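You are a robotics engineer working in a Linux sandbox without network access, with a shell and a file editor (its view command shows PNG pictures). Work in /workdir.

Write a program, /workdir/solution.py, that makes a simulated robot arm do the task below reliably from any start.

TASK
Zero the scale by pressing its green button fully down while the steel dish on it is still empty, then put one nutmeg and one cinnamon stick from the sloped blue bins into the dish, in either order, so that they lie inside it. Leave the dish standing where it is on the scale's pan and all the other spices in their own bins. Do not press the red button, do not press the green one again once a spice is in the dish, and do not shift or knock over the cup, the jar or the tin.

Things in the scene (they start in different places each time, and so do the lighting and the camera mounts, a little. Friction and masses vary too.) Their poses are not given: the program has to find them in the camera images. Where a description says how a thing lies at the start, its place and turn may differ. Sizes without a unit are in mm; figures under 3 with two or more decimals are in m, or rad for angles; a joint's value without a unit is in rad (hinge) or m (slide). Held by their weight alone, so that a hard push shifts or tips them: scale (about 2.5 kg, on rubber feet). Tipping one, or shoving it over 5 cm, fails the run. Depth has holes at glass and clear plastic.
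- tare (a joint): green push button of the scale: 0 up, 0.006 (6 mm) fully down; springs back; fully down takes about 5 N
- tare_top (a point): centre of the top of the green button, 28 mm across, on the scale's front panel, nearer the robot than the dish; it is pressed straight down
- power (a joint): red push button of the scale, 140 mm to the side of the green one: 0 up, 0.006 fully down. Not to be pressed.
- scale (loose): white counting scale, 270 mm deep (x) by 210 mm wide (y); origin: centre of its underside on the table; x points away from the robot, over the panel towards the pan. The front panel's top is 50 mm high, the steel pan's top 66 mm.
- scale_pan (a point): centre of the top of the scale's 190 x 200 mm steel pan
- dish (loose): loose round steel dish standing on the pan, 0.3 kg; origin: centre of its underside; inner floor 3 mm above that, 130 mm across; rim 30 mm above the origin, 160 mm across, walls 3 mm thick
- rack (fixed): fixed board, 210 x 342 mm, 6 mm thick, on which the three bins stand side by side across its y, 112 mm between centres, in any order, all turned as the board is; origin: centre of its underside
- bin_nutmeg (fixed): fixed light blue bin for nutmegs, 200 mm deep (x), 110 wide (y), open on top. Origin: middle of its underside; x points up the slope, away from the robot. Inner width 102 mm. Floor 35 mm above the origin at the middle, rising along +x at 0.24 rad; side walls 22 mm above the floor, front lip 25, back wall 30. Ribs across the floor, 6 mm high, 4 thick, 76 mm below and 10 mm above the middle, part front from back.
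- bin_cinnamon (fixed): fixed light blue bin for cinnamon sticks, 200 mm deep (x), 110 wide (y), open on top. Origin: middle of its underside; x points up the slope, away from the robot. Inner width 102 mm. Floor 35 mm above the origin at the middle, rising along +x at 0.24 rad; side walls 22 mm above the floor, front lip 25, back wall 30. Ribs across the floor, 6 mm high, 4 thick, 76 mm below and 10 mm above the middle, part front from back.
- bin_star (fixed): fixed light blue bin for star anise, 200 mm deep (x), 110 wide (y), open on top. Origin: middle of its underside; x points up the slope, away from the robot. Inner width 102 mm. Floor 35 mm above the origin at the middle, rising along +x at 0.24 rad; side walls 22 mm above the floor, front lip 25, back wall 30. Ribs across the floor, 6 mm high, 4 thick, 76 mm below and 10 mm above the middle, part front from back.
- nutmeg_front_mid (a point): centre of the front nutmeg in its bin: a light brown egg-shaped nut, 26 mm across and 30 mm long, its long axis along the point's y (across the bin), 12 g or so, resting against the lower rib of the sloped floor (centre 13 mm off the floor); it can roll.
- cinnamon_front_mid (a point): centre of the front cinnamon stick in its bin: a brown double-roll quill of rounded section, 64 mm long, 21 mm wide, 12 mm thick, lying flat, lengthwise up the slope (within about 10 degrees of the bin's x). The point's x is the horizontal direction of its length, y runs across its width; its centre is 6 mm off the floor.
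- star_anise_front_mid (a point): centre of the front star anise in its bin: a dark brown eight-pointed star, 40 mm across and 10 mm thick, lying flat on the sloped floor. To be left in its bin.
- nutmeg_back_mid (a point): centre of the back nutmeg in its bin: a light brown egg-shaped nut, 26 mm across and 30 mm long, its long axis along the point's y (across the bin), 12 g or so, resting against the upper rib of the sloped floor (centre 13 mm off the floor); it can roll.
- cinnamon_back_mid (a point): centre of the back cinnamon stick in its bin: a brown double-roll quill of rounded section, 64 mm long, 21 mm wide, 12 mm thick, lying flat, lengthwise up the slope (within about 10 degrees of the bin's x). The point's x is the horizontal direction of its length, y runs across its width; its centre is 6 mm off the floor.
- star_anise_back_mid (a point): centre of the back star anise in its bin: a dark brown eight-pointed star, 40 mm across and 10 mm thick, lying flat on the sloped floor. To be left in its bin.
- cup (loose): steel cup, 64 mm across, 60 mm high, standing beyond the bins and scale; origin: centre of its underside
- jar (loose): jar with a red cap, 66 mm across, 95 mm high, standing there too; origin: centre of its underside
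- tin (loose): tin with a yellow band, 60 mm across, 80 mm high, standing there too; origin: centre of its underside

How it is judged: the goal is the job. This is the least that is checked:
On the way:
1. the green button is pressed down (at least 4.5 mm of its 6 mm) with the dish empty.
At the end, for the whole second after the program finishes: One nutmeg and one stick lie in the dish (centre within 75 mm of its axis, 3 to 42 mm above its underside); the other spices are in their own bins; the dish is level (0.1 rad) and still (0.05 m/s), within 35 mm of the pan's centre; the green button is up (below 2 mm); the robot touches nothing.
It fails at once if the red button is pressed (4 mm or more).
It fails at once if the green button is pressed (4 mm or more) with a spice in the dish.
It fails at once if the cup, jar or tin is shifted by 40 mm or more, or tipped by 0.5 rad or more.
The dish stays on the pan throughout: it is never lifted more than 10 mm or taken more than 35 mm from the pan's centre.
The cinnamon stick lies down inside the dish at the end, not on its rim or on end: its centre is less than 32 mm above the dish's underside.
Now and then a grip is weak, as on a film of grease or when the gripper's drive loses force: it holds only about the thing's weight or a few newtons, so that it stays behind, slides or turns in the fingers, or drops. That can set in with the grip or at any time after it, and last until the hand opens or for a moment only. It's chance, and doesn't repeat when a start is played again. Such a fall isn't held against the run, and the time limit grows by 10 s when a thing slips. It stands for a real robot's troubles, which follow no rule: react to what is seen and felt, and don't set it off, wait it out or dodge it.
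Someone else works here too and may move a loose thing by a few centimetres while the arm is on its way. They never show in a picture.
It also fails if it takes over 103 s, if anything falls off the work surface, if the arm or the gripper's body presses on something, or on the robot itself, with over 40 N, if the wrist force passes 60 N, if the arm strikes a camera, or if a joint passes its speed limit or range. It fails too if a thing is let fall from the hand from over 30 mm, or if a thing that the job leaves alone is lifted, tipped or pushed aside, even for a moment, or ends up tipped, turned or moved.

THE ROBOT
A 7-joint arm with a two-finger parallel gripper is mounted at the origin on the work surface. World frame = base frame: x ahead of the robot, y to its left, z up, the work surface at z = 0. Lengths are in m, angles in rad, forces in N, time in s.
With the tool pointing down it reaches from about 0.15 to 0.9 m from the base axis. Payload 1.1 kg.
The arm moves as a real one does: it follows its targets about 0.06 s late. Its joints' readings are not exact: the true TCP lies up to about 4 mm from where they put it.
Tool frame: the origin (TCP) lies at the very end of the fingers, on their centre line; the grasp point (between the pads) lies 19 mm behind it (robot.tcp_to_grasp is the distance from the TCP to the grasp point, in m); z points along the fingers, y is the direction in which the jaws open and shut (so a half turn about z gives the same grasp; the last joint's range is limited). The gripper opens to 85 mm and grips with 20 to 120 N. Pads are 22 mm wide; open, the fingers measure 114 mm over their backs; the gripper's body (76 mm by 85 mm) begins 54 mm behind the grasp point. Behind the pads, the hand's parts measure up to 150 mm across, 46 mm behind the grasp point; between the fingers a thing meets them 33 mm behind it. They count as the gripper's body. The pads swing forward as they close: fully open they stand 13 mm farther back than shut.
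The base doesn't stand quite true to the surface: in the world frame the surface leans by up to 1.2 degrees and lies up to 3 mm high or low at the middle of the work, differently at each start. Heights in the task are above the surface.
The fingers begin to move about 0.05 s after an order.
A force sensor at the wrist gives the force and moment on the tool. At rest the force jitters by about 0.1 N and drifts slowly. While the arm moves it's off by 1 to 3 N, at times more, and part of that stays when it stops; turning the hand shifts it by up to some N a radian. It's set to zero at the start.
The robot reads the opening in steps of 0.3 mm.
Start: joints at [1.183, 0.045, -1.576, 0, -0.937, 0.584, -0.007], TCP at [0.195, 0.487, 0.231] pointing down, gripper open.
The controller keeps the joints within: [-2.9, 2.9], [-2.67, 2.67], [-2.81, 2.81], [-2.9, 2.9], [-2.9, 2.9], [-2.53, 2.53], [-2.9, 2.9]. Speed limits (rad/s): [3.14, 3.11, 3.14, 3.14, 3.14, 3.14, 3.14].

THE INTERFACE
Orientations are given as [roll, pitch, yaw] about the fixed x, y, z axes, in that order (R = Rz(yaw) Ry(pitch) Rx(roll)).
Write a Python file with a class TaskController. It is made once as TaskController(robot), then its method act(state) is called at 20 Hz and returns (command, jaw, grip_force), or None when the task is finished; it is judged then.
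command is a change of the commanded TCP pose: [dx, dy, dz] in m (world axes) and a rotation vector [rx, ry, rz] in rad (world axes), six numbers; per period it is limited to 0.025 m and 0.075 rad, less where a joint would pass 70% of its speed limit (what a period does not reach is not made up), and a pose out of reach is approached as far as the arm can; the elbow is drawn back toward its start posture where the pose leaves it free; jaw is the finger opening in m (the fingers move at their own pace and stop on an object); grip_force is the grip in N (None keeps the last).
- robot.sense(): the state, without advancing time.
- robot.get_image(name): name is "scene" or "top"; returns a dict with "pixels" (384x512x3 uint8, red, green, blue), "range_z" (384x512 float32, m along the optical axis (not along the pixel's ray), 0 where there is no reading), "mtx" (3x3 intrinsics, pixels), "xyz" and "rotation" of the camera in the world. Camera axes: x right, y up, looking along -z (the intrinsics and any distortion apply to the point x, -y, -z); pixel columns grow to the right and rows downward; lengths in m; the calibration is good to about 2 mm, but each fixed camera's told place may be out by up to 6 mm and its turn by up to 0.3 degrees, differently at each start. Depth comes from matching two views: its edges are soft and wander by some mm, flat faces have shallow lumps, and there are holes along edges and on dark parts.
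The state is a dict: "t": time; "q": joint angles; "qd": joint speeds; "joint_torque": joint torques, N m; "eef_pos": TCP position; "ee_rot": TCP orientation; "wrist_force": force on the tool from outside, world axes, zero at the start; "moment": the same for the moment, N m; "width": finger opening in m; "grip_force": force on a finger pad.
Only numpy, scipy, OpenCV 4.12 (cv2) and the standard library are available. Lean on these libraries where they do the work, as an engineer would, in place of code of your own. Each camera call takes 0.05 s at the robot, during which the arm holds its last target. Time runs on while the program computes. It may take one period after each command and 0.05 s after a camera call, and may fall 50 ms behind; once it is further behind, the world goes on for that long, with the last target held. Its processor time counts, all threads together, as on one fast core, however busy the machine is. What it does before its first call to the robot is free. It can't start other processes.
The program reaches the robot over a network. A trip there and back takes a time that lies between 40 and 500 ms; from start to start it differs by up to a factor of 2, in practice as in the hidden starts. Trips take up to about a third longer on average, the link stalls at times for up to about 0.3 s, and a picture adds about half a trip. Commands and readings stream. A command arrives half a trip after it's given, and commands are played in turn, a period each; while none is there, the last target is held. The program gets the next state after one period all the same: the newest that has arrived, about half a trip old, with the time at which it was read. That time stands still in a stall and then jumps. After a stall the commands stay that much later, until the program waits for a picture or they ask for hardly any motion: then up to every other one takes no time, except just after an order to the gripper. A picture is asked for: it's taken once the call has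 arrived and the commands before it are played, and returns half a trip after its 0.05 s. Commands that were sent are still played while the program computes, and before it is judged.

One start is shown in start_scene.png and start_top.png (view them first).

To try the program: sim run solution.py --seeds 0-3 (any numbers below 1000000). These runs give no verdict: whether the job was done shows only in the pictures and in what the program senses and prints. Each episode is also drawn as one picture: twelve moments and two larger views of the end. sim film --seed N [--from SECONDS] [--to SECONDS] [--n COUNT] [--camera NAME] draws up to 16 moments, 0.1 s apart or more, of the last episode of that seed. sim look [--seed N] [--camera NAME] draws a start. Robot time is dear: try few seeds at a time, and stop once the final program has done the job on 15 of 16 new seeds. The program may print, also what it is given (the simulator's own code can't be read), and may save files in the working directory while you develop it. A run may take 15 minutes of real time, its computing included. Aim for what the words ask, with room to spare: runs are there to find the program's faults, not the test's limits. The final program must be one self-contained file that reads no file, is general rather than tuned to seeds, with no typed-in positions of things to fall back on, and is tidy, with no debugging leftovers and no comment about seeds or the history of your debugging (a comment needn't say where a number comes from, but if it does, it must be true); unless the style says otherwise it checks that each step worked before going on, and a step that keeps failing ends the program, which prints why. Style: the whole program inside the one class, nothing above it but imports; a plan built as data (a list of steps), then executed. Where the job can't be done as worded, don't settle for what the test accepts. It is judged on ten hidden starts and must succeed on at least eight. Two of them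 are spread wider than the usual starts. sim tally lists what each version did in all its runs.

View /workdir/start_scene.png

View /workdir/start_top.png

```bash
cd /workdir; ls -la; sim --help; sim run --help; nproc; python3 -c "import matplotlib; print(1)"
```

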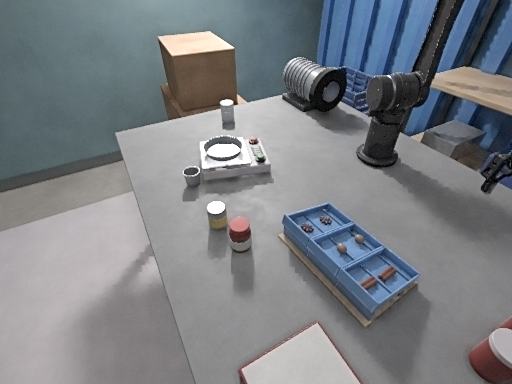

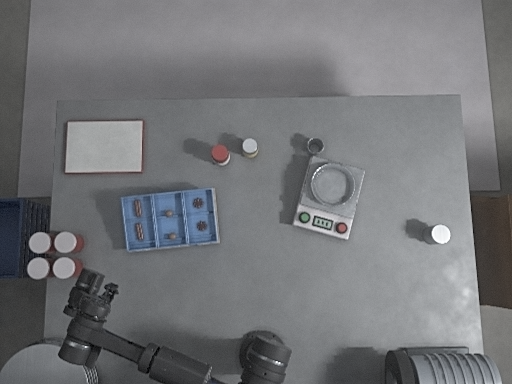

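```text
total 520
drwxr-xr-x  3 agent agent   4096 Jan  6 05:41 .
drwxr-xr-x 23 root  root    4096 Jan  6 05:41 ..
drwxr-xr-x  2 agent agent   4096 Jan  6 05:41 pics
-rw-r--r--  1 agent agent 263393 Jan  1  1970 start_scene.png
-rw-r--r--  1 agent agent 249937 Jan  1  1970 start_top.png
usage: sim [-h] {run,look,film,tally} ...

positional arguments:
  {run,look,film,tally}

options:
  -h, --help            show this help message and exit
usage: sim run [-h] [--seeds SEEDS] [--film] program

positional arguments:
  program

options:
  -h, --help     show this help message and exit
  --seeds SEEDS
  --film
4
Traceback (most recent call last):
  File "<string>", line 1, in <module>
    import matplotlib; print(1)
    ^^^^^^^^^^^^^^^^^
ModuleNotFoundError: No module named 'matplotlib'
```

```bash
cd /workdir; mkdir -p data; sim look --help; cat > cap.py <<'E'
import numpy as np, pickle, time, os
class TaskController:
    def __init__(s, robot):
        s.r=robot
        print([a for a in dir(robot) if not a.startswith('_')], robot.tcp_to_grasp)
        d={'s':robot.sense()}
        for k in range(3):
          for n in ('top','scene'):
            d[n+str(k)]=robot.get_image(n); print(robot.sense()['t'])
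        n=len(os.listdir('/workdir/data'))
        pickle.dump(d,open('/workdir/data/c_%d.pkl'%time.time_ns(),'wb'))
        print(d['s'])
        for n in ('top0','scene0'): print({k:v for k,v in d[n].items() if k not in('pixels','range_z')})
    def act(s,st): return None
E
sim run cap.py --seeds 0-5; ls data pics
```

```text
usage: sim look [-h] [--seed SEED] [--camera CAMERA]

options:
  -h, --help       show this help message and exit
  --seed SEED
  --camera CAMERA
seed 0: ran (3.08 s)
  peaks (forces smoothed over 0.04 s; joint_speed as a share of its limit): {'wrist_N': 0.07, 'joint_speed': 0.0}
  printed:
    ['IKError', 'get_image', 'sense', 'tcp_to_grasp'] 0.0187
    0.2083
    0.5333
    0.85
    1.125
    1.4083
    1.7083
    {'t': 0.0, 'q': array([ 1.18249421e+00,  4.52021352e-02, -1.57650413e+00,  7.97627784e-05,
           -9.36928764e-01,  5.84375448e-01, -7.48518648e-03]), 'qd': array([-0.00264632, -0.00121803, -0.00201612, -0.00019505,  0.00080559,
            0.00390222,  0.0003352 ]), 'joint_torque': array([-8.84429154e-02, -2.98364979e+01,  2.67523972e+01, -6.89629740e-01,
            1.46791374e+00,  2.71845708e-02,  4.56878015e-03]), 'eef_pos': array([0.19495421, 0.48701748, 0.23060232]), 'ee_rot': array([-3.14150238e+00,  1.41718511e-03,  1.18997546e+00]), 'wrist_force': array([0., 0., 0.]), 'moment': array([-0.00385555, -0.00249391, -0.00579936]), 'grip_force': 0.0, 'width': 0.08556}
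    {'mtx': array([[483.16898287,   0.        , 255.29836894],
           [  0.        , 483.16898287, 182.96049908],
           [  0.        ,   0.        ,   1.        ]]), 'xyz': array([ 0.32467658, -0.02061082,  1.82648788]), 'rotation': array([ 0.16023735,  0.01064322, -1.57811306])}
    {'mtx': array([[274.73322335,   0.        , 256.36832604],
           [  0.        , 274.73322335, 192.75821006],
           [  0.        ,   0.        ,   1.        ]]), 'xyz': array([0.9311177 , 0.63163763, 0.69952237]), 'rotation': array([ 0.83921499, -0.0139259 ,  2.65556382])}
seed 1: ran (2.63 s)
  peaks (forces smoothed over 0.04 s; joint_speed as a share of its limit): {'wrist_N': 0.02, 'joint_speed': 0.0}
  printed:
    ['IKError', 'get_image', 'sense', 'tcp_to_grasp'] 0.0187
    0.175
    0.3917
    0.6167
    0.8417
    1.0667
    1.2833
    {'t': 0.0, 'q': array([ 1.18251060e+00,  4.52001953e-02, -1.57653914e+00,  7.53932398e-05,
           -9.36931904e-01,  5.84405924e-01, -7.50379847e-03]), 'qd': array([-2.18740051e-03, -9.01564630e-05,  2.83460406e-03,  2.14898080e-03,
            7.59030191e-04,  1.75921299e-03,  9.49010878e-04]), 'joint_torque': array([-3.80954715e-01, -2.91934295e+01,  2.14071296e+01, -7.28982609e-01,
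            1.54912840e+00, -4.13734606e-03,  4.48499886e-03]), 'eef_pos': array([0.19493807, 0.48699597, 0.23058542]), 'ee_rot': array([-3.14150622e+00,  1.48390789e-03,  1.19001068e+00]), 'wrist_force': array([0., 0., 0.]), 'moment': array([ 0.00572287, -0.01309366,  0.00387389]), 'grip_force': 0.0, 'width': 0.08556}
    {'mtx': array([[483.16898287,   0.        , 255.29836894],
           [  0.        , 483.16898287, 182.96049908],
           [  0.        ,   0.        ,   1.        ]]), 'xyz': array([0.3371409 , 0.01231957, 1.84946789]), 'rotation': array([ 0.14930618,  0.00418514, -1.59080259])}
    {'mtx': array([[274.73322335,   0.        , 256.36832604],
           [  0.        , 274.73322335, 192.75821006],
           [  0.        ,   0.        ,   1.        ]]), 'xyz': array([0.94439032, 0.61868128, 0.64519349]), 'rotation': array([ 0.86568404, -0.01963904,  2.63133012])}
seed 2: ran (2.53 s)
  peaks (forces smoothed over 0.04 s; joint_speed as a share of its limit): {'wrist_N': 0.02, 'joint_speed': 0.0}
  printed:
    ['IKError', 'get_image', 'sense', 'tcp_to_grasp'] 0.0187
    0.15
    0.3583
    0.5667
    0.7667
    0.9667
    1.1833
    {'t': 0.0, 'q': array([ 1.18251453e+00,  4.52160984e-02, -1.57653250e+00,  7.73019991e-05,
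           -9.36934891e-01,  5.84406785e-01, -7.49766594e-03]), 'qd': array([ 0.00139427,  0.00072495,  0.00151095, -0.00154175,  0.00095419,
            0.00046401,  0.00037994]), 'joint_torque': array([-1.73051255e-02, -2.33483359e+01,  2.12890977e+01, -6.78593073e-01,
            1.45125885e+00,  3.55671831e-02, -7.95355884e-04]), 'eef_pos': array([0.1949357 , 0.48699771, 0.23058022]), 'ee_rot': array([-3.14150423e+00,  1.49700218e-03,  1.19000838e+00]), 'wrist_force': array([0., 0., 0.]), 'moment': array([ 0.00144128,  0.00751927, -0.00409528]), 'grip_force': 0.0, 'width': 0.08556}
    {'mtx': array([[483.16898287,   0.        , 255.29836894],
           [  0.        , 483.16898287, 182.96049908],
           [  0.        ,   0.        ,   1.        ]]), 'xyz': array([3.11456604e-01, 1.58337336e-03, 1.84877570e+00]), 'rotation': array([ 0.16803212, -0.00461041, -1.55637399])}
    {'mtx': array([[274.73322335,   0.        , 256.36832604],
           [  0.        , 274.73322335, 192.75821006],
           [  0.        ,   0.        ,   1.        ]]), 'xyz': array([0.94777984, 0.63610136, 0.685152  ]), 'rotation': array([0.85452291, 0.01649112, 2.63961946])}
seed 3: ran (2.35 s)
  peaks (forces smoothed over 0.04 s; joint_speed as a share of its limit): {'wrist_N': 0.02, 'joint_speed': 0.0}
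  printed:
    ['IKError', 'get_image', 'sense', 'tcp_to_grasp'] 0.0187
    0.1333
    0.3083
    0.4833
    0.6583
    0.8333
    1.0083
    {'t': 0.0, 'q': array([ 1.18249563e+00,  4.52105347e-02, -1.57654123e+00,  6.78584803e-05,
           -9.36912767e-01,  5.84394468e-01, -7.49467795e-03]), 'qd': array([ 1.80402562e-04,  1.34967326e-03, -8.18886518e-04, -1.34236585e-03,
            6.94052144e-04, -8.36236902e-04, -6.43661390e-05]), 'joint_torque': array([ 4.02284381e-01, -2.99235714e+01,  2.12951239e+01, -6.04742492e-01,
            1.45673067e+00,  3.58647261e-02,  5.52097522e-03]), 'eef_pos': array([0.19495207, 0.48700127, 0.23058034]), 'ee_rot': array([-3.14151390e+00,  1.46580056e-03,  1.18998696e+00]), 'wrist_force': array([0., 0., 0.]), 'moment': array([-0.00380882, -0.00529494, -0.00809689]), 'grip_force': 0.0, 'width': 0.08556}
    {'mtx': array([[483.16898287,   0.        , 255.29836894],
           [  0.        , 483.16898287, 182.96049908],
           [  0.        ,   0.        ,   1.        ]]), 'xyz': array([ 2.94316336e-01, -1.86606956e-04,  1.84309694e+00]), 'rotation': array([ 0.16374769,  0.00734538, -1.54750471])}
    {'mtx': array([[274.73322335,   0.        , 256.36832604],
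           [  0.        , 274.73322335, 192.75821006],
           [  0.        ,   0.        ,   1.        ]]), 'xyz': array([0.93588796, 0.62618379, 0.68502433]), 'rotation': array([0.84396168, 0.02090967, 2.64091321])}
seed 4: ran (2.4 s)
  peaks (forces smoothed over 0.04 s; joint_speed as a share of its limit): {'wrist_N': 0.05, 'joint_speed': 0.0}
  printed:
    ['IKError', 'get_image', 'sense', 'tcp_to_grasp'] 0.0187
    0.1333
    0.3167
    0.4917
    0.6917
    0.875
    1.0583
    {'t': 0.0, 'q': array([ 1.18250988e+00,  4.52033522e-02, -1.57651519e+00,  8.79642366e-05,
           -9.36929563e-01,  5.84400408e-01, -7.51503631e-03]), 'qd': array([-6.05736339e-04, -1.04604909e-03, -1.78056652e-03,  2.33545897e-05,
            1.85232194e-03,  5.61268573e-05,  6.21053603e-05]), 'joint_torque': array([-2.56430033e-01, -2.27277205e+01,  2.68511163e+01, -7.10961347e-01,
            1.54685225e+00, -1.58632875e-03, -2.03808602e-03]), 'eef_pos': array([0.19493856, 0.48700985, 0.23059596]), 'ee_rot': array([-3.14149387e+00,  1.45516096e-03,  1.19002058e+00]), 'wrist_force': array([0., 0., 0.]), 'moment': array([ 0.0150393 , -0.01080185,  0.01615049]), 'grip_force': 0.0, 'width': 0.08556}
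    {'mtx': array([[483.16898287,   0.        , 255.29836894],
           [  0.        , 483.16898287, 182.96049908],
           [  0.        ,   0.        ,   1.        ]]), 'xyz': array([0.32934955, 0.00372337, 1.8546972 ]), 'rotation': array([ 0.15529684,  0.00446361, -1.55899309])}
    {'mtx': array([[274.73322335,   0.        , 256.36832604],
           [  0.        , 274.73322335, 192.75821006],
           [  0.        ,   0.        ,   1.        ]]), 'xyz': array([0.95491102, 0.65756959, 0.673239  ]), 'rotation': array([ 0.8838976 , -0.00304263,  2.61486444])}
seed 5: ran (2.92 s)
  peaks (forces smoothed over 0.04 s; joint_speed as a share of its limit): {'wrist_N': 0.05, 'joint_speed': 0.0}
  printed:
    ['IKError', 'get_image', 'sense', 'tcp_to_grasp'] 0.0187
    0.175
    0.4583
    0.725
    1.0083
    1.275
    1.55
    {'t': 0.0, 'q': array([ 1.18250885e+00,  4.52041868e-02, -1.57651620e+00,  6.45688253e-05,
           -9.36920504e-01,  5.84381226e-01, -7.51787202e-03]), 'qd': array([-0.00130846, -0.00206793,  0.00050563,  0.00016533,  0.00055219,
           -0.0040951 , -0.00154324]), 'joint_torque': array([-1.21424986e-01, -3.00386352e+01,  2.67195752e+01, -7.06293566e-01,
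            1.44268106e+00,  3.74554527e-02,  6.60645311e-03]), 'eef_pos': array([0.19495146, 0.48701453, 0.23059583]), 'ee_rot': array([-3.14151742e+00,  1.42893726e-03,  1.19002354e+00]), 'wrist_force': array([0., 0., 0.]), 'moment': array([-0.00127099,  0.00340205,  0.00545352]), 'grip_force': 0.0, 'width': 0.08556}
    {'mtx': array([[483.16898287,   0.        , 255.29836894],
           [  0.        , 483.16898287, 182.96049908],
           [  0.        ,   0.        ,   1.        ]]), 'xyz': array([ 0.31717012, -0.00941252,  1.83525239]), 'rotation': array([ 0.15754084,  0.00726446, -1.58687946])}
    {'mtx': array([[274.73322335,   0.        , 256.36832604],
           [  0.        , 274.73322335, 192.75821006],
           [  0.        ,   0.        ,   1.        ]]), 'xyz': array([0.937452  , 0.61548621, 0.68539955]), 'rotation': array([ 0.84921158, -0.02749823,  2.68635051])}
6 run
data:
c_1799214151858871291.pkl
c_1799214152522501751.pkl
c_1799214152747821561.pkl
c_1799214153876178780.pkl
c_1799214161374300078.pkl
c_1799214161507924253.pkl

pics:
```

```bash
cd /workdir; cat > v.py <<'E'
import pickle,glob,numpy as np,cv2
from scipy.spatial.transform import Rotation as Ro
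def load(): return [pickle.load(open(f,'rb')) for f in sorted(glob.glob('data/c_*.pkl'))]
def cloud(im):
    K=im['mtx'];z=im['range_z'];v,u=np.mgrid[:384,:512]
    p=np.stack([(u-K[0,2])/K[0,0]*z,-(v-K[1,2])/K[1,1]*z,-z],-1)
    return p@Ro.from_euler('xyz',im['rotation']).as_matrix().T+im['xyz']
if __name__=='__main__':
    D=load()
    print(D[0]['top0'].keys())
    for n in('top','scene'):
        t=[d[n+'0']['pixels'][...,::-1] for d in D]
        cv2.imwrite('pics/all_%s.png'%n,np.vstack([np.hstack(t[:3]),np.hstack(t[3:])]))
    d=D[0]
    for n,sl in (('top',np.s_[120:280,100:400]),('scene',np.s_[110:340,160:440])):
        im=d[n+'0'];P=cloud(im)
        h=cv2.applyColorMap(np.clip((P[...,2]+.01)/.12*255,0,255).astype(np.uint8),cv2.COLORMAP_TURBO);h[im['range_z']==0]=0
        o=np.vstack([im['pixels'][...,::-1][sl],h[sl]]) if n=='top' else np.hstack([im['pixels'][...,::-1][sl],h[sl]])
        k=5 if n=='top' else 3
        cv2.imwrite('pics/z_%s.png'%n,cv2.resize(o,None,fx=k,fy=k,interpolation=cv2.INTER_NEAREST))
        a,b=d[n+'0'],d[n+'1'];m=(a['range_z']>0)&(b['range_z']>0)
        print(np.median(np.abs(a['range_z']-b['range_z'])[m]),np.std(a['pixels'].astype(float)-b['pixels']))
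E
python3 v.py
```

View /workdir/pics/all_top.png

View /workdir/pics/all_scene.png

View /workdir/pics/z_top.png

View /workdir/pics/z_scene.png

```text
dict_keys(['pixels', 'range_z', 'mtx', 'xyz', 'rotation'])
0.0059042573 2.773746128525506
0.0028441846 2.2659698170333566
```

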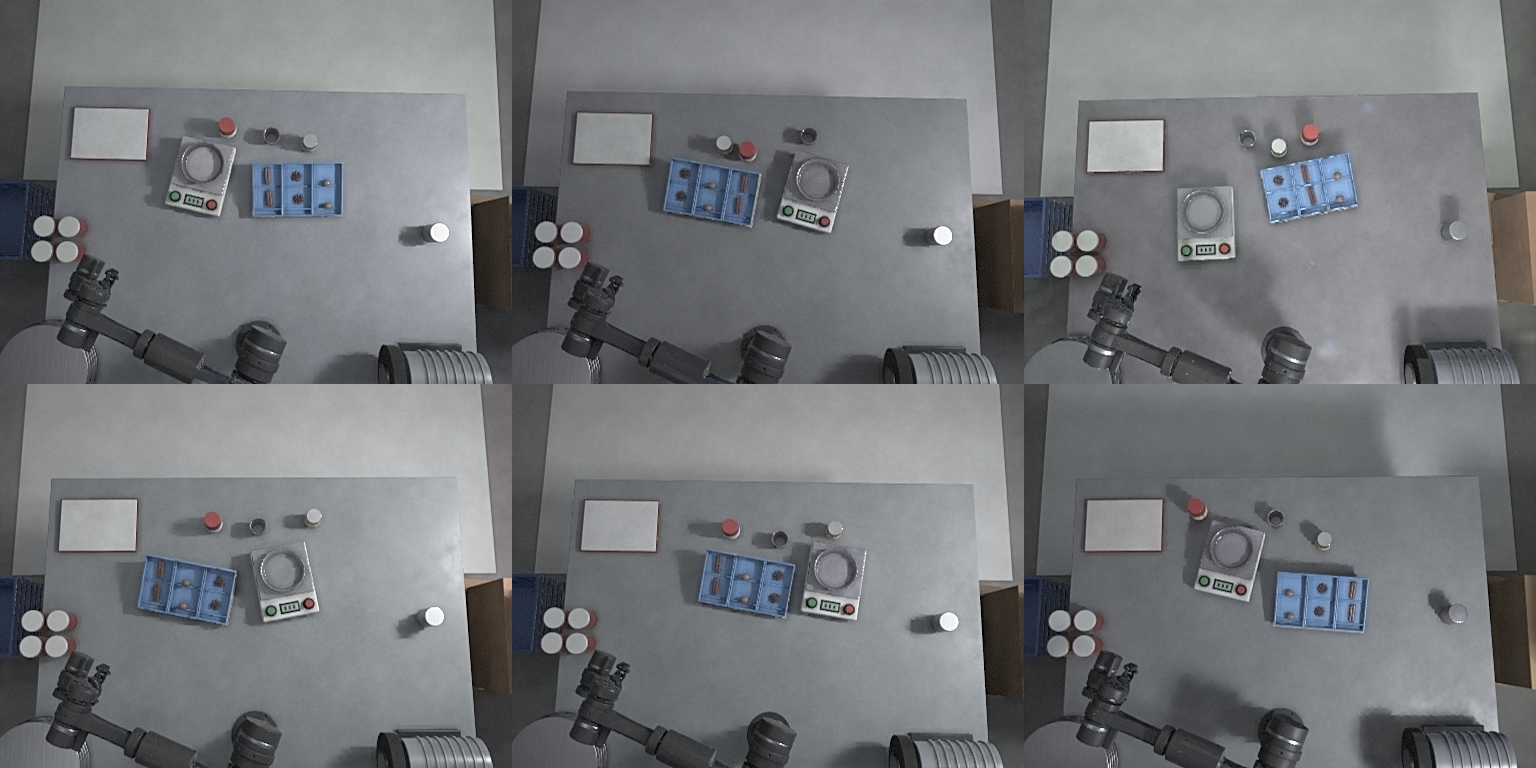

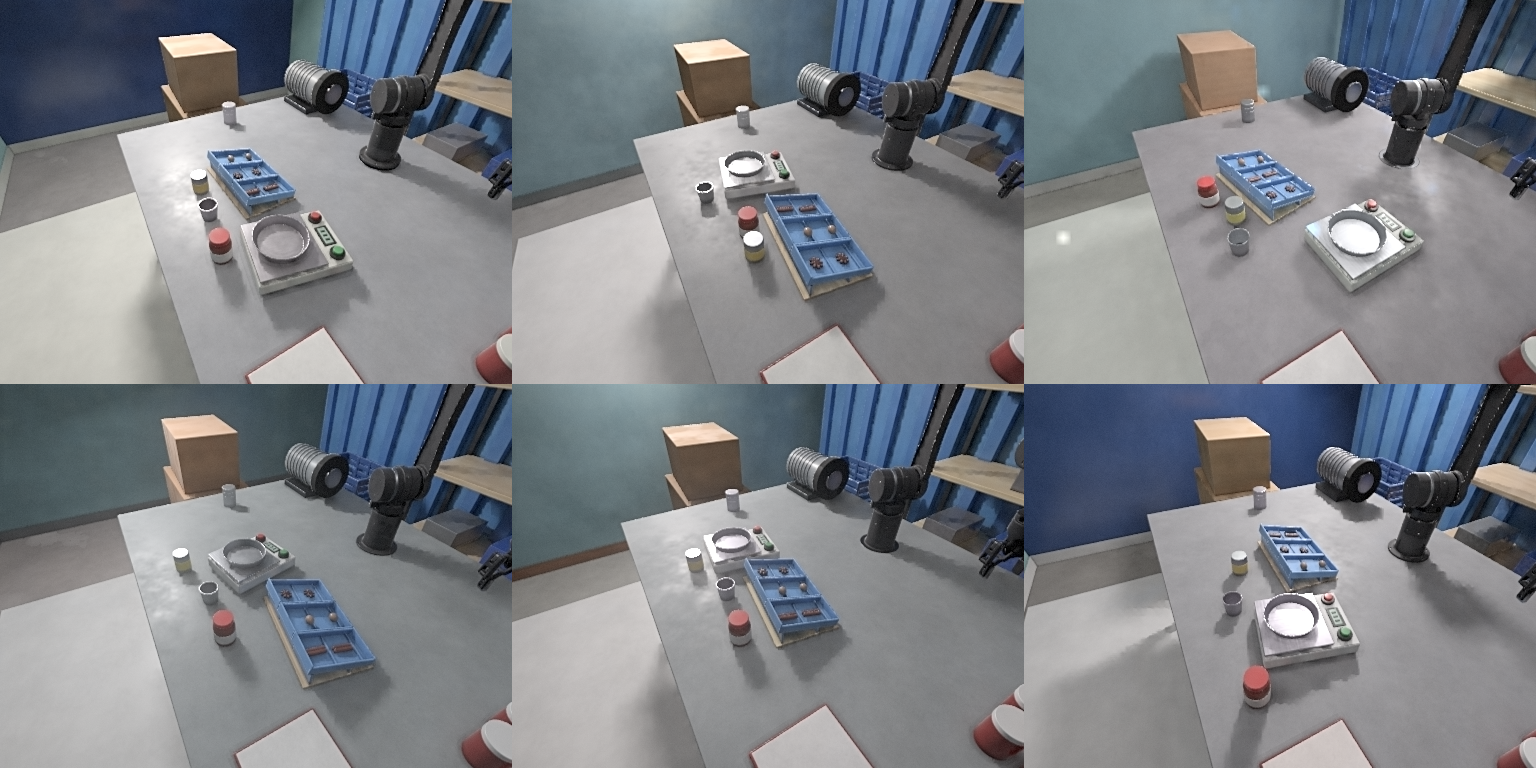

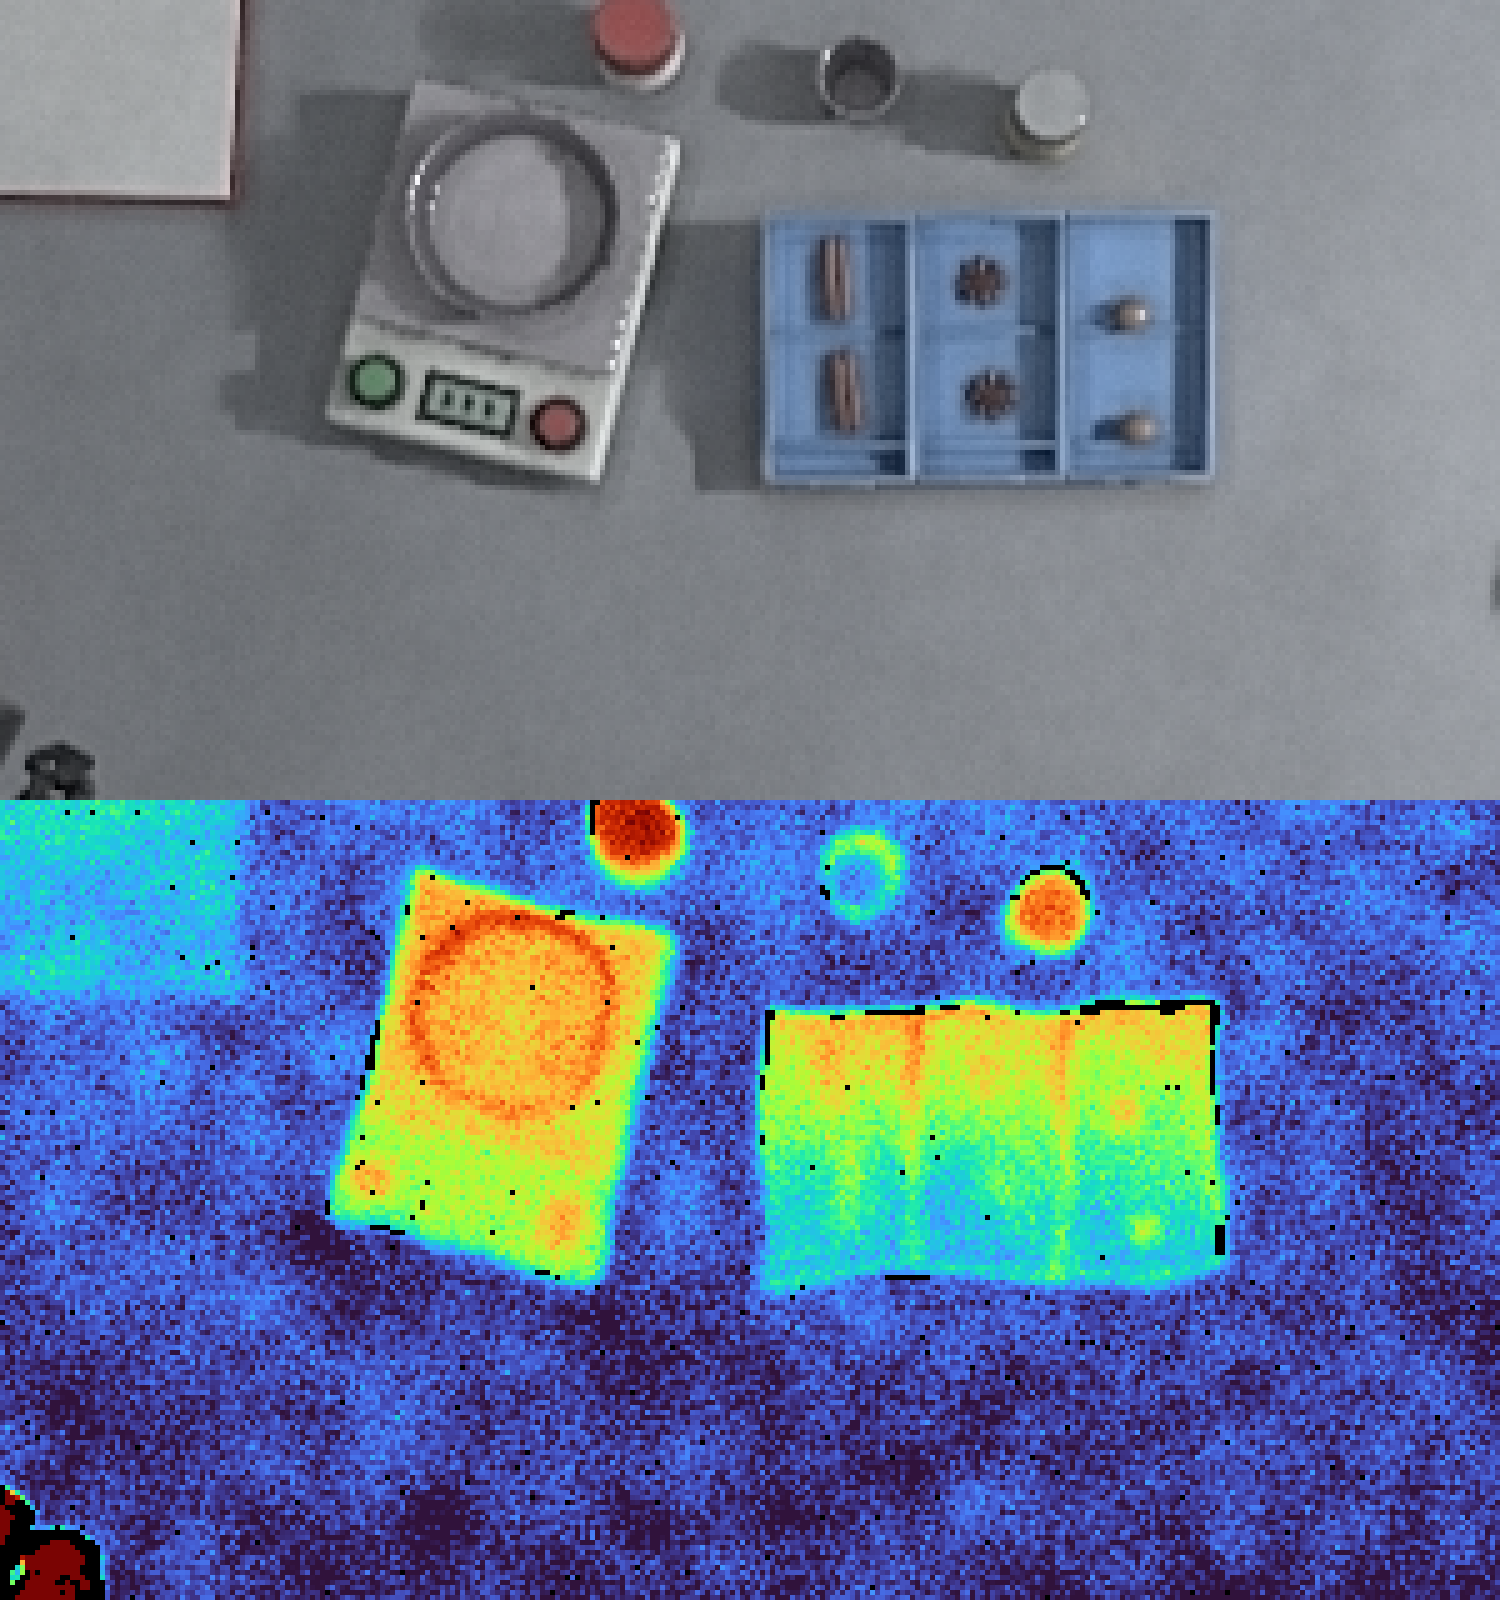

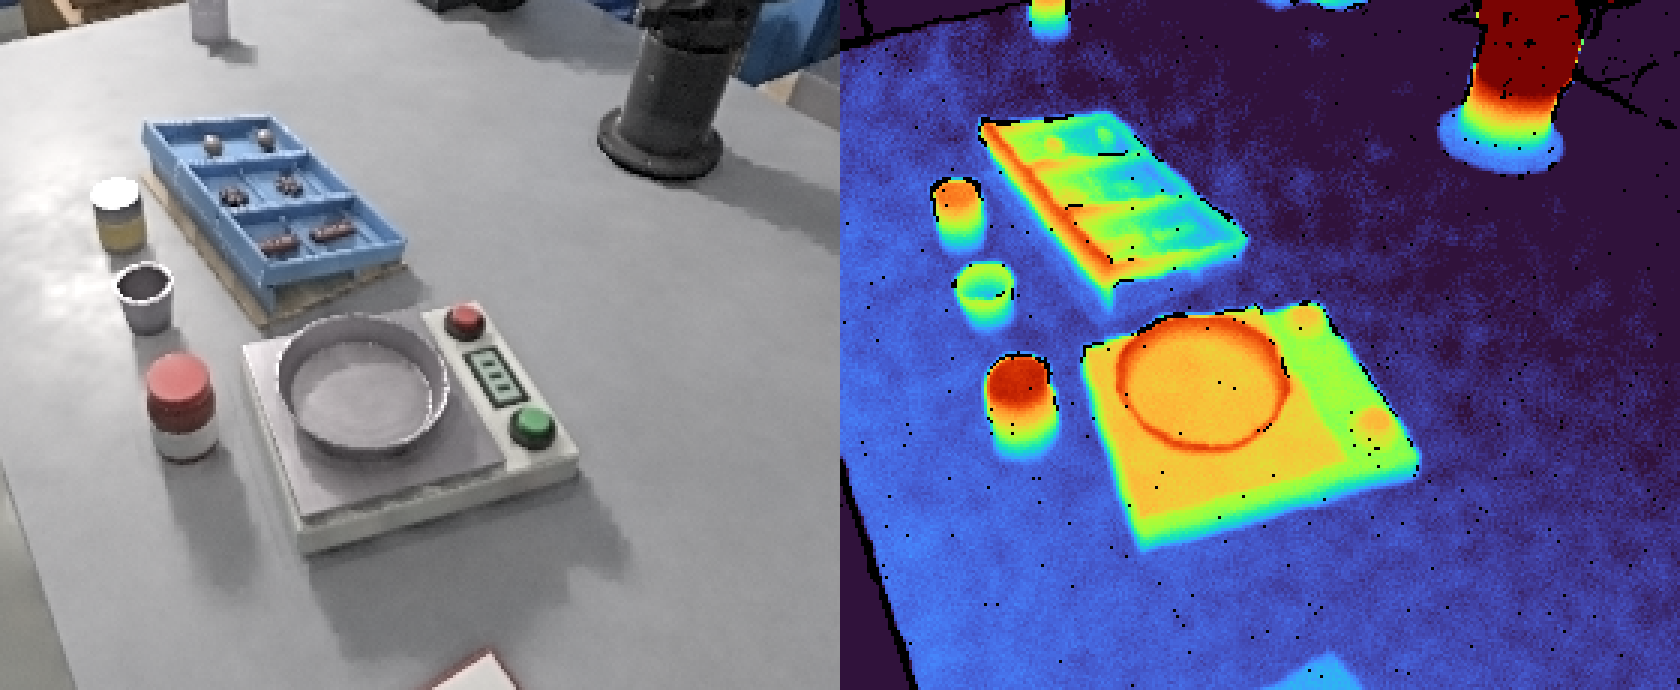

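```bash
cd /workdir; cat > ex1.py <<'E'
import numpy as np, pickle, time, os
from scipy.spatial.transform import Rotation as Ro
class TaskController:
    def __init__(s, robot):
        s.r=robot; s.st=robot.sense(); s.p=s.st['eef_pos'].copy(); s.R=Ro.from_euler('xyz',s.st['ee_rot']); s.jaw=.085
        s.g=s.run(); s.log=[]; s.ims=[]
    def act(s,st):
        s.st=st; s.log.append((st,s.p.copy()))
        return next(s.g,None)
    def step(s,p,R):
        c=np.r_[p-s.p,(R*s.R.inv()).as_rotvec()]; s.p=p;s.R=R
        return c,s.jaw,20
    def move(s,p,R,v=.3):
        p0,R0=s.p,s.R;p=np.array(p,float);rv=(R*R0.inv()).as_rotvec()
        n=int(max(np.linalg.norm(p-p0)/v,np.linalg.norm(rv)/.9,.3)*20*1.5)
        for i in range(1,n+1):
            u=i/n;u=u*u*(3-2*u)
            yield s.step(p0+(p-p0)*u,Ro.from_rotvec(rv*u)*R0)
        yield from s.wait(12)
        print('%.2f'%s.st['t'],np.round((s.st['eef_pos']-s.p)*1e3,2),np.round((Ro.from_euler('xyz',s.st['ee_rot'])*s.R.inv()).as_rotvec(),4),s.st['q'].round(2),s.st['wrist_force'].round(1))
    def wait(s,n):
        for i in range(n): yield s.step(s.p,s.R)
    def snap(s):
        s.ims.append((s.st,s.r.get_image('top'),s.r.get_image('scene')))
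    def run(s):
        O=lambda yaw,t:Ro.from_euler('xyz',[np.pi,-t,yaw])
        s.snap()
        s.jaw=0
        yield from s.move([.28,.28,.2],O(.785,0)); s.snap()
        yield from s.move([.28,.28,.15],O(.785,.7)); s.snap()
        yield from s.move([.33,0,.15],O(0,.7)); s.snap()
        s.jaw=.045; yield from s.wait(20); s.snap()
        s.jaw=0
        yield from s.move([.33,0,.15],O(0,1.0)); s.snap()
        yield from s.move([.3,0,.025],O(0,0)); s.snap()
        f0=s.st['wrist_force'][2]
        while s.st['wrist_force'][2]-f0<5 and s.p[2]>-.02:
            yield s.step(s.p+[0,0,-.0005],s.R)
        yield from s.wait(10)
        for st,p in s.log[-24:]: print('%.2f %.2f %.2f'%(st['t'],p[2]*1e3,st['eef_pos'][2]*1e3),st['wrist_force'].round(1))
        s.snap()
        yield from s.move([.3,0,.2],O(0,0))
        yield from s.move([.5,0,.18],O(0,0)); s.snap()
        yield from s.move([.45,-.3,.18],O(0,-.24)); s.snap()
        yield from s.move([.45,-.3,.18],O(0,.24)); s.snap()
        pickle.dump((s.ims,s.log),open('/workdir/data/e1.pkl','wb'))
E
sim run ex1.py --seeds 0; cat > v1.py <<'E'
from v import *
ims,log=pickle.load(open('data/e1.pkl','rb'))
def proj(im,p):
    q=(p-im['xyz'])@Ro.from_euler('xyz',im['rotation']).as_matrix();K=im['mtx']
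    return np.array([K[0,2]+K[0,0]*q[0]/-q[2],K[1,2]+K[1,1]*q[1]/q[2]])
T=[]
for k in (1,2):
  for e in ims[:10]:
    im=e[k];uv=proj(im,e[0]['eef_pos'])
    M=np.array([[6,0,150-6*uv[0]],[0,6,150-6*uv[1]]])
    c=cv2.warpAffine(im['pixels'][...,::-1].copy(),M,(300,300),flags=cv2.INTER_CUBIC);cv2.circle(c,(150,150),2,(0,0,255),-1);T.append(c)
cv2.imwrite('pics/tips.png',np.vstack([np.hstack(T[i:i+5]) for i in range(0,20,5)]))
cv2.imwrite('pics/e1.png',np.vstack([np.hstack([e[k]['pixels'][...,::-1] for e in ims[-3:]]) for k in (1,2)]))
E
python3 v1.py
```

View /workdir/pics/tips.png

View /workdir/pics/e1.png

```text
seed 0: ran (29.79 s)
  peaks (forces smoothed over 0.04 s; joint_speed as a share of its limit): {'wrist_N': 2.88, 'joint_speed': 0.74}
  printed:
    2.23 [0.64 0.54 1.87] [ 0.003  -0.003  -0.0008] [ 0.78 -0.25 -1.9   0.   -1.02  0.47 -0.01] [ 2.  -0.5 -0.2]
    4.53 [0.17 0.31 0.17] [ 0.0009 -0.0017  0.0003] [ 0.75 -0.91 -2.54  0.03 -0.9  -0.09 -0.05] [ 1.5 -1.2  3.4]
    7.08 [0.06 0.29 0.66] [-0.0003 -0.0015  0.    ] [-0.08 -1.18 -2.58  0.06 -1.19 -0.15 -0.1 ] [ 3.7 -4.4  3.7]
    10.38 [-3.93  3.37 -0.52] [ 0.0073  0.1057 -0.0101] [-0.07 -1.74 -2.78  0.06 -1.23 -0.02 -0.06] [ 2.9 -4.7  4.7]
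    13.20 [-2.55  9.99 56.04] [ 0.013  -0.3748 -0.0091] [ 0.    0.06 -2.37  0.03 -2.52 -2.18 -0.02] [ 4.5 -4.5  2.3]
    17.63 -13.50 45.67 [ 4.4 -4.2  1.8]
    17.68 -14.00 45.25 [ 4.  -4.3  2. ]
    17.73 -14.50 44.76 [ 3.9 -4.4  2.1]
    17.79 -15.00 44.09 [ 4.3 -4.6  2.3]
    17.82 -15.50 43.75 [ 4.6 -4.5  2.3]
    17.88 -16.00 43.17 [ 4.4 -4.2  2.2]
    17.92 -16.50 42.83 [ 4.5 -4.1  2.2]
    17.98 -17.00 42.24 [ 4.2 -4.1  2.5]
    18.04 -17.50 41.59 [ 4.4 -4.5  2.4]
    18.07 -18.00 41.25 [ 4.5 -4.2  2.4]
    18.14 -18.50 40.58 [ 4.  -4.6  2.5]
    18.18 -19.00 40.17 [ 4.3 -4.8  2. ]
    18.23 -19.50 39.75 [ 4.2 -5.   2.2]
    18.29 -20.00 39.09 [ 4.6 -4.6  2.3]
    18.33 -20.00 38.67 [ 4.6 -4.7  2.5]
    18.38 -20.00 38.17 [ 4.8 -4.3  2.6]
    18.44 -20.00 37.58 [ 4.2 -4.3  2.4]
    18.48 -20.00 37.17 [ 4.4 -4.8  2.1]
    18.53 -20.00 36.67 [ 4.3 -4.5  2.6]
    18.57 -20.00 36.37 [ 4.3 -4.3  2.5]
    18.62 -20.00 36.15 [ 4.2 -4.4  1.9]
    18.68 -20.00 36.24 [ 4.2 -4.4  2.3]
    18.73 -20.00 36.35 [ 4.3 -4.4  2.3]
    18.79 -20.00 36.43 [ 4.5 -4.5  2.3]
    21.11 [-2.29 10.05 56.95] [ 0.0131 -0.3773 -0.0089] [ 0.01 -0.84 -2.13  0.01 -1.38  0.09  0.02] [ 4.6 -4.5  2.4]
    22.70 [-2.18  9.82 56.23] [ 0.0122 -0.3761 -0.0085] [ 0.   -0.3  -1.91  0.01 -1.    0.16  0.01] [ 4.3 -4.2  2.3]
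    25.52 [-1.77 10.52 56.41] [ 0.0119 -0.3771 -0.0113] [-0.65 -0.01 -1.62  0.09 -0.96  0.47 -0.65] [ 4.8 -4.4  0.7]
    27.67 [-3.01  9.38 55.78] [ 0.0134 -0.3743 -0.0049] [-0.98 -0.27 -2.    0.57 -0.87  0.24 -1.14] [ 3.6 -4.3  3.4]
seed 0 drawn, picture: /workdir/pics/film_7_0.png
1 run
```

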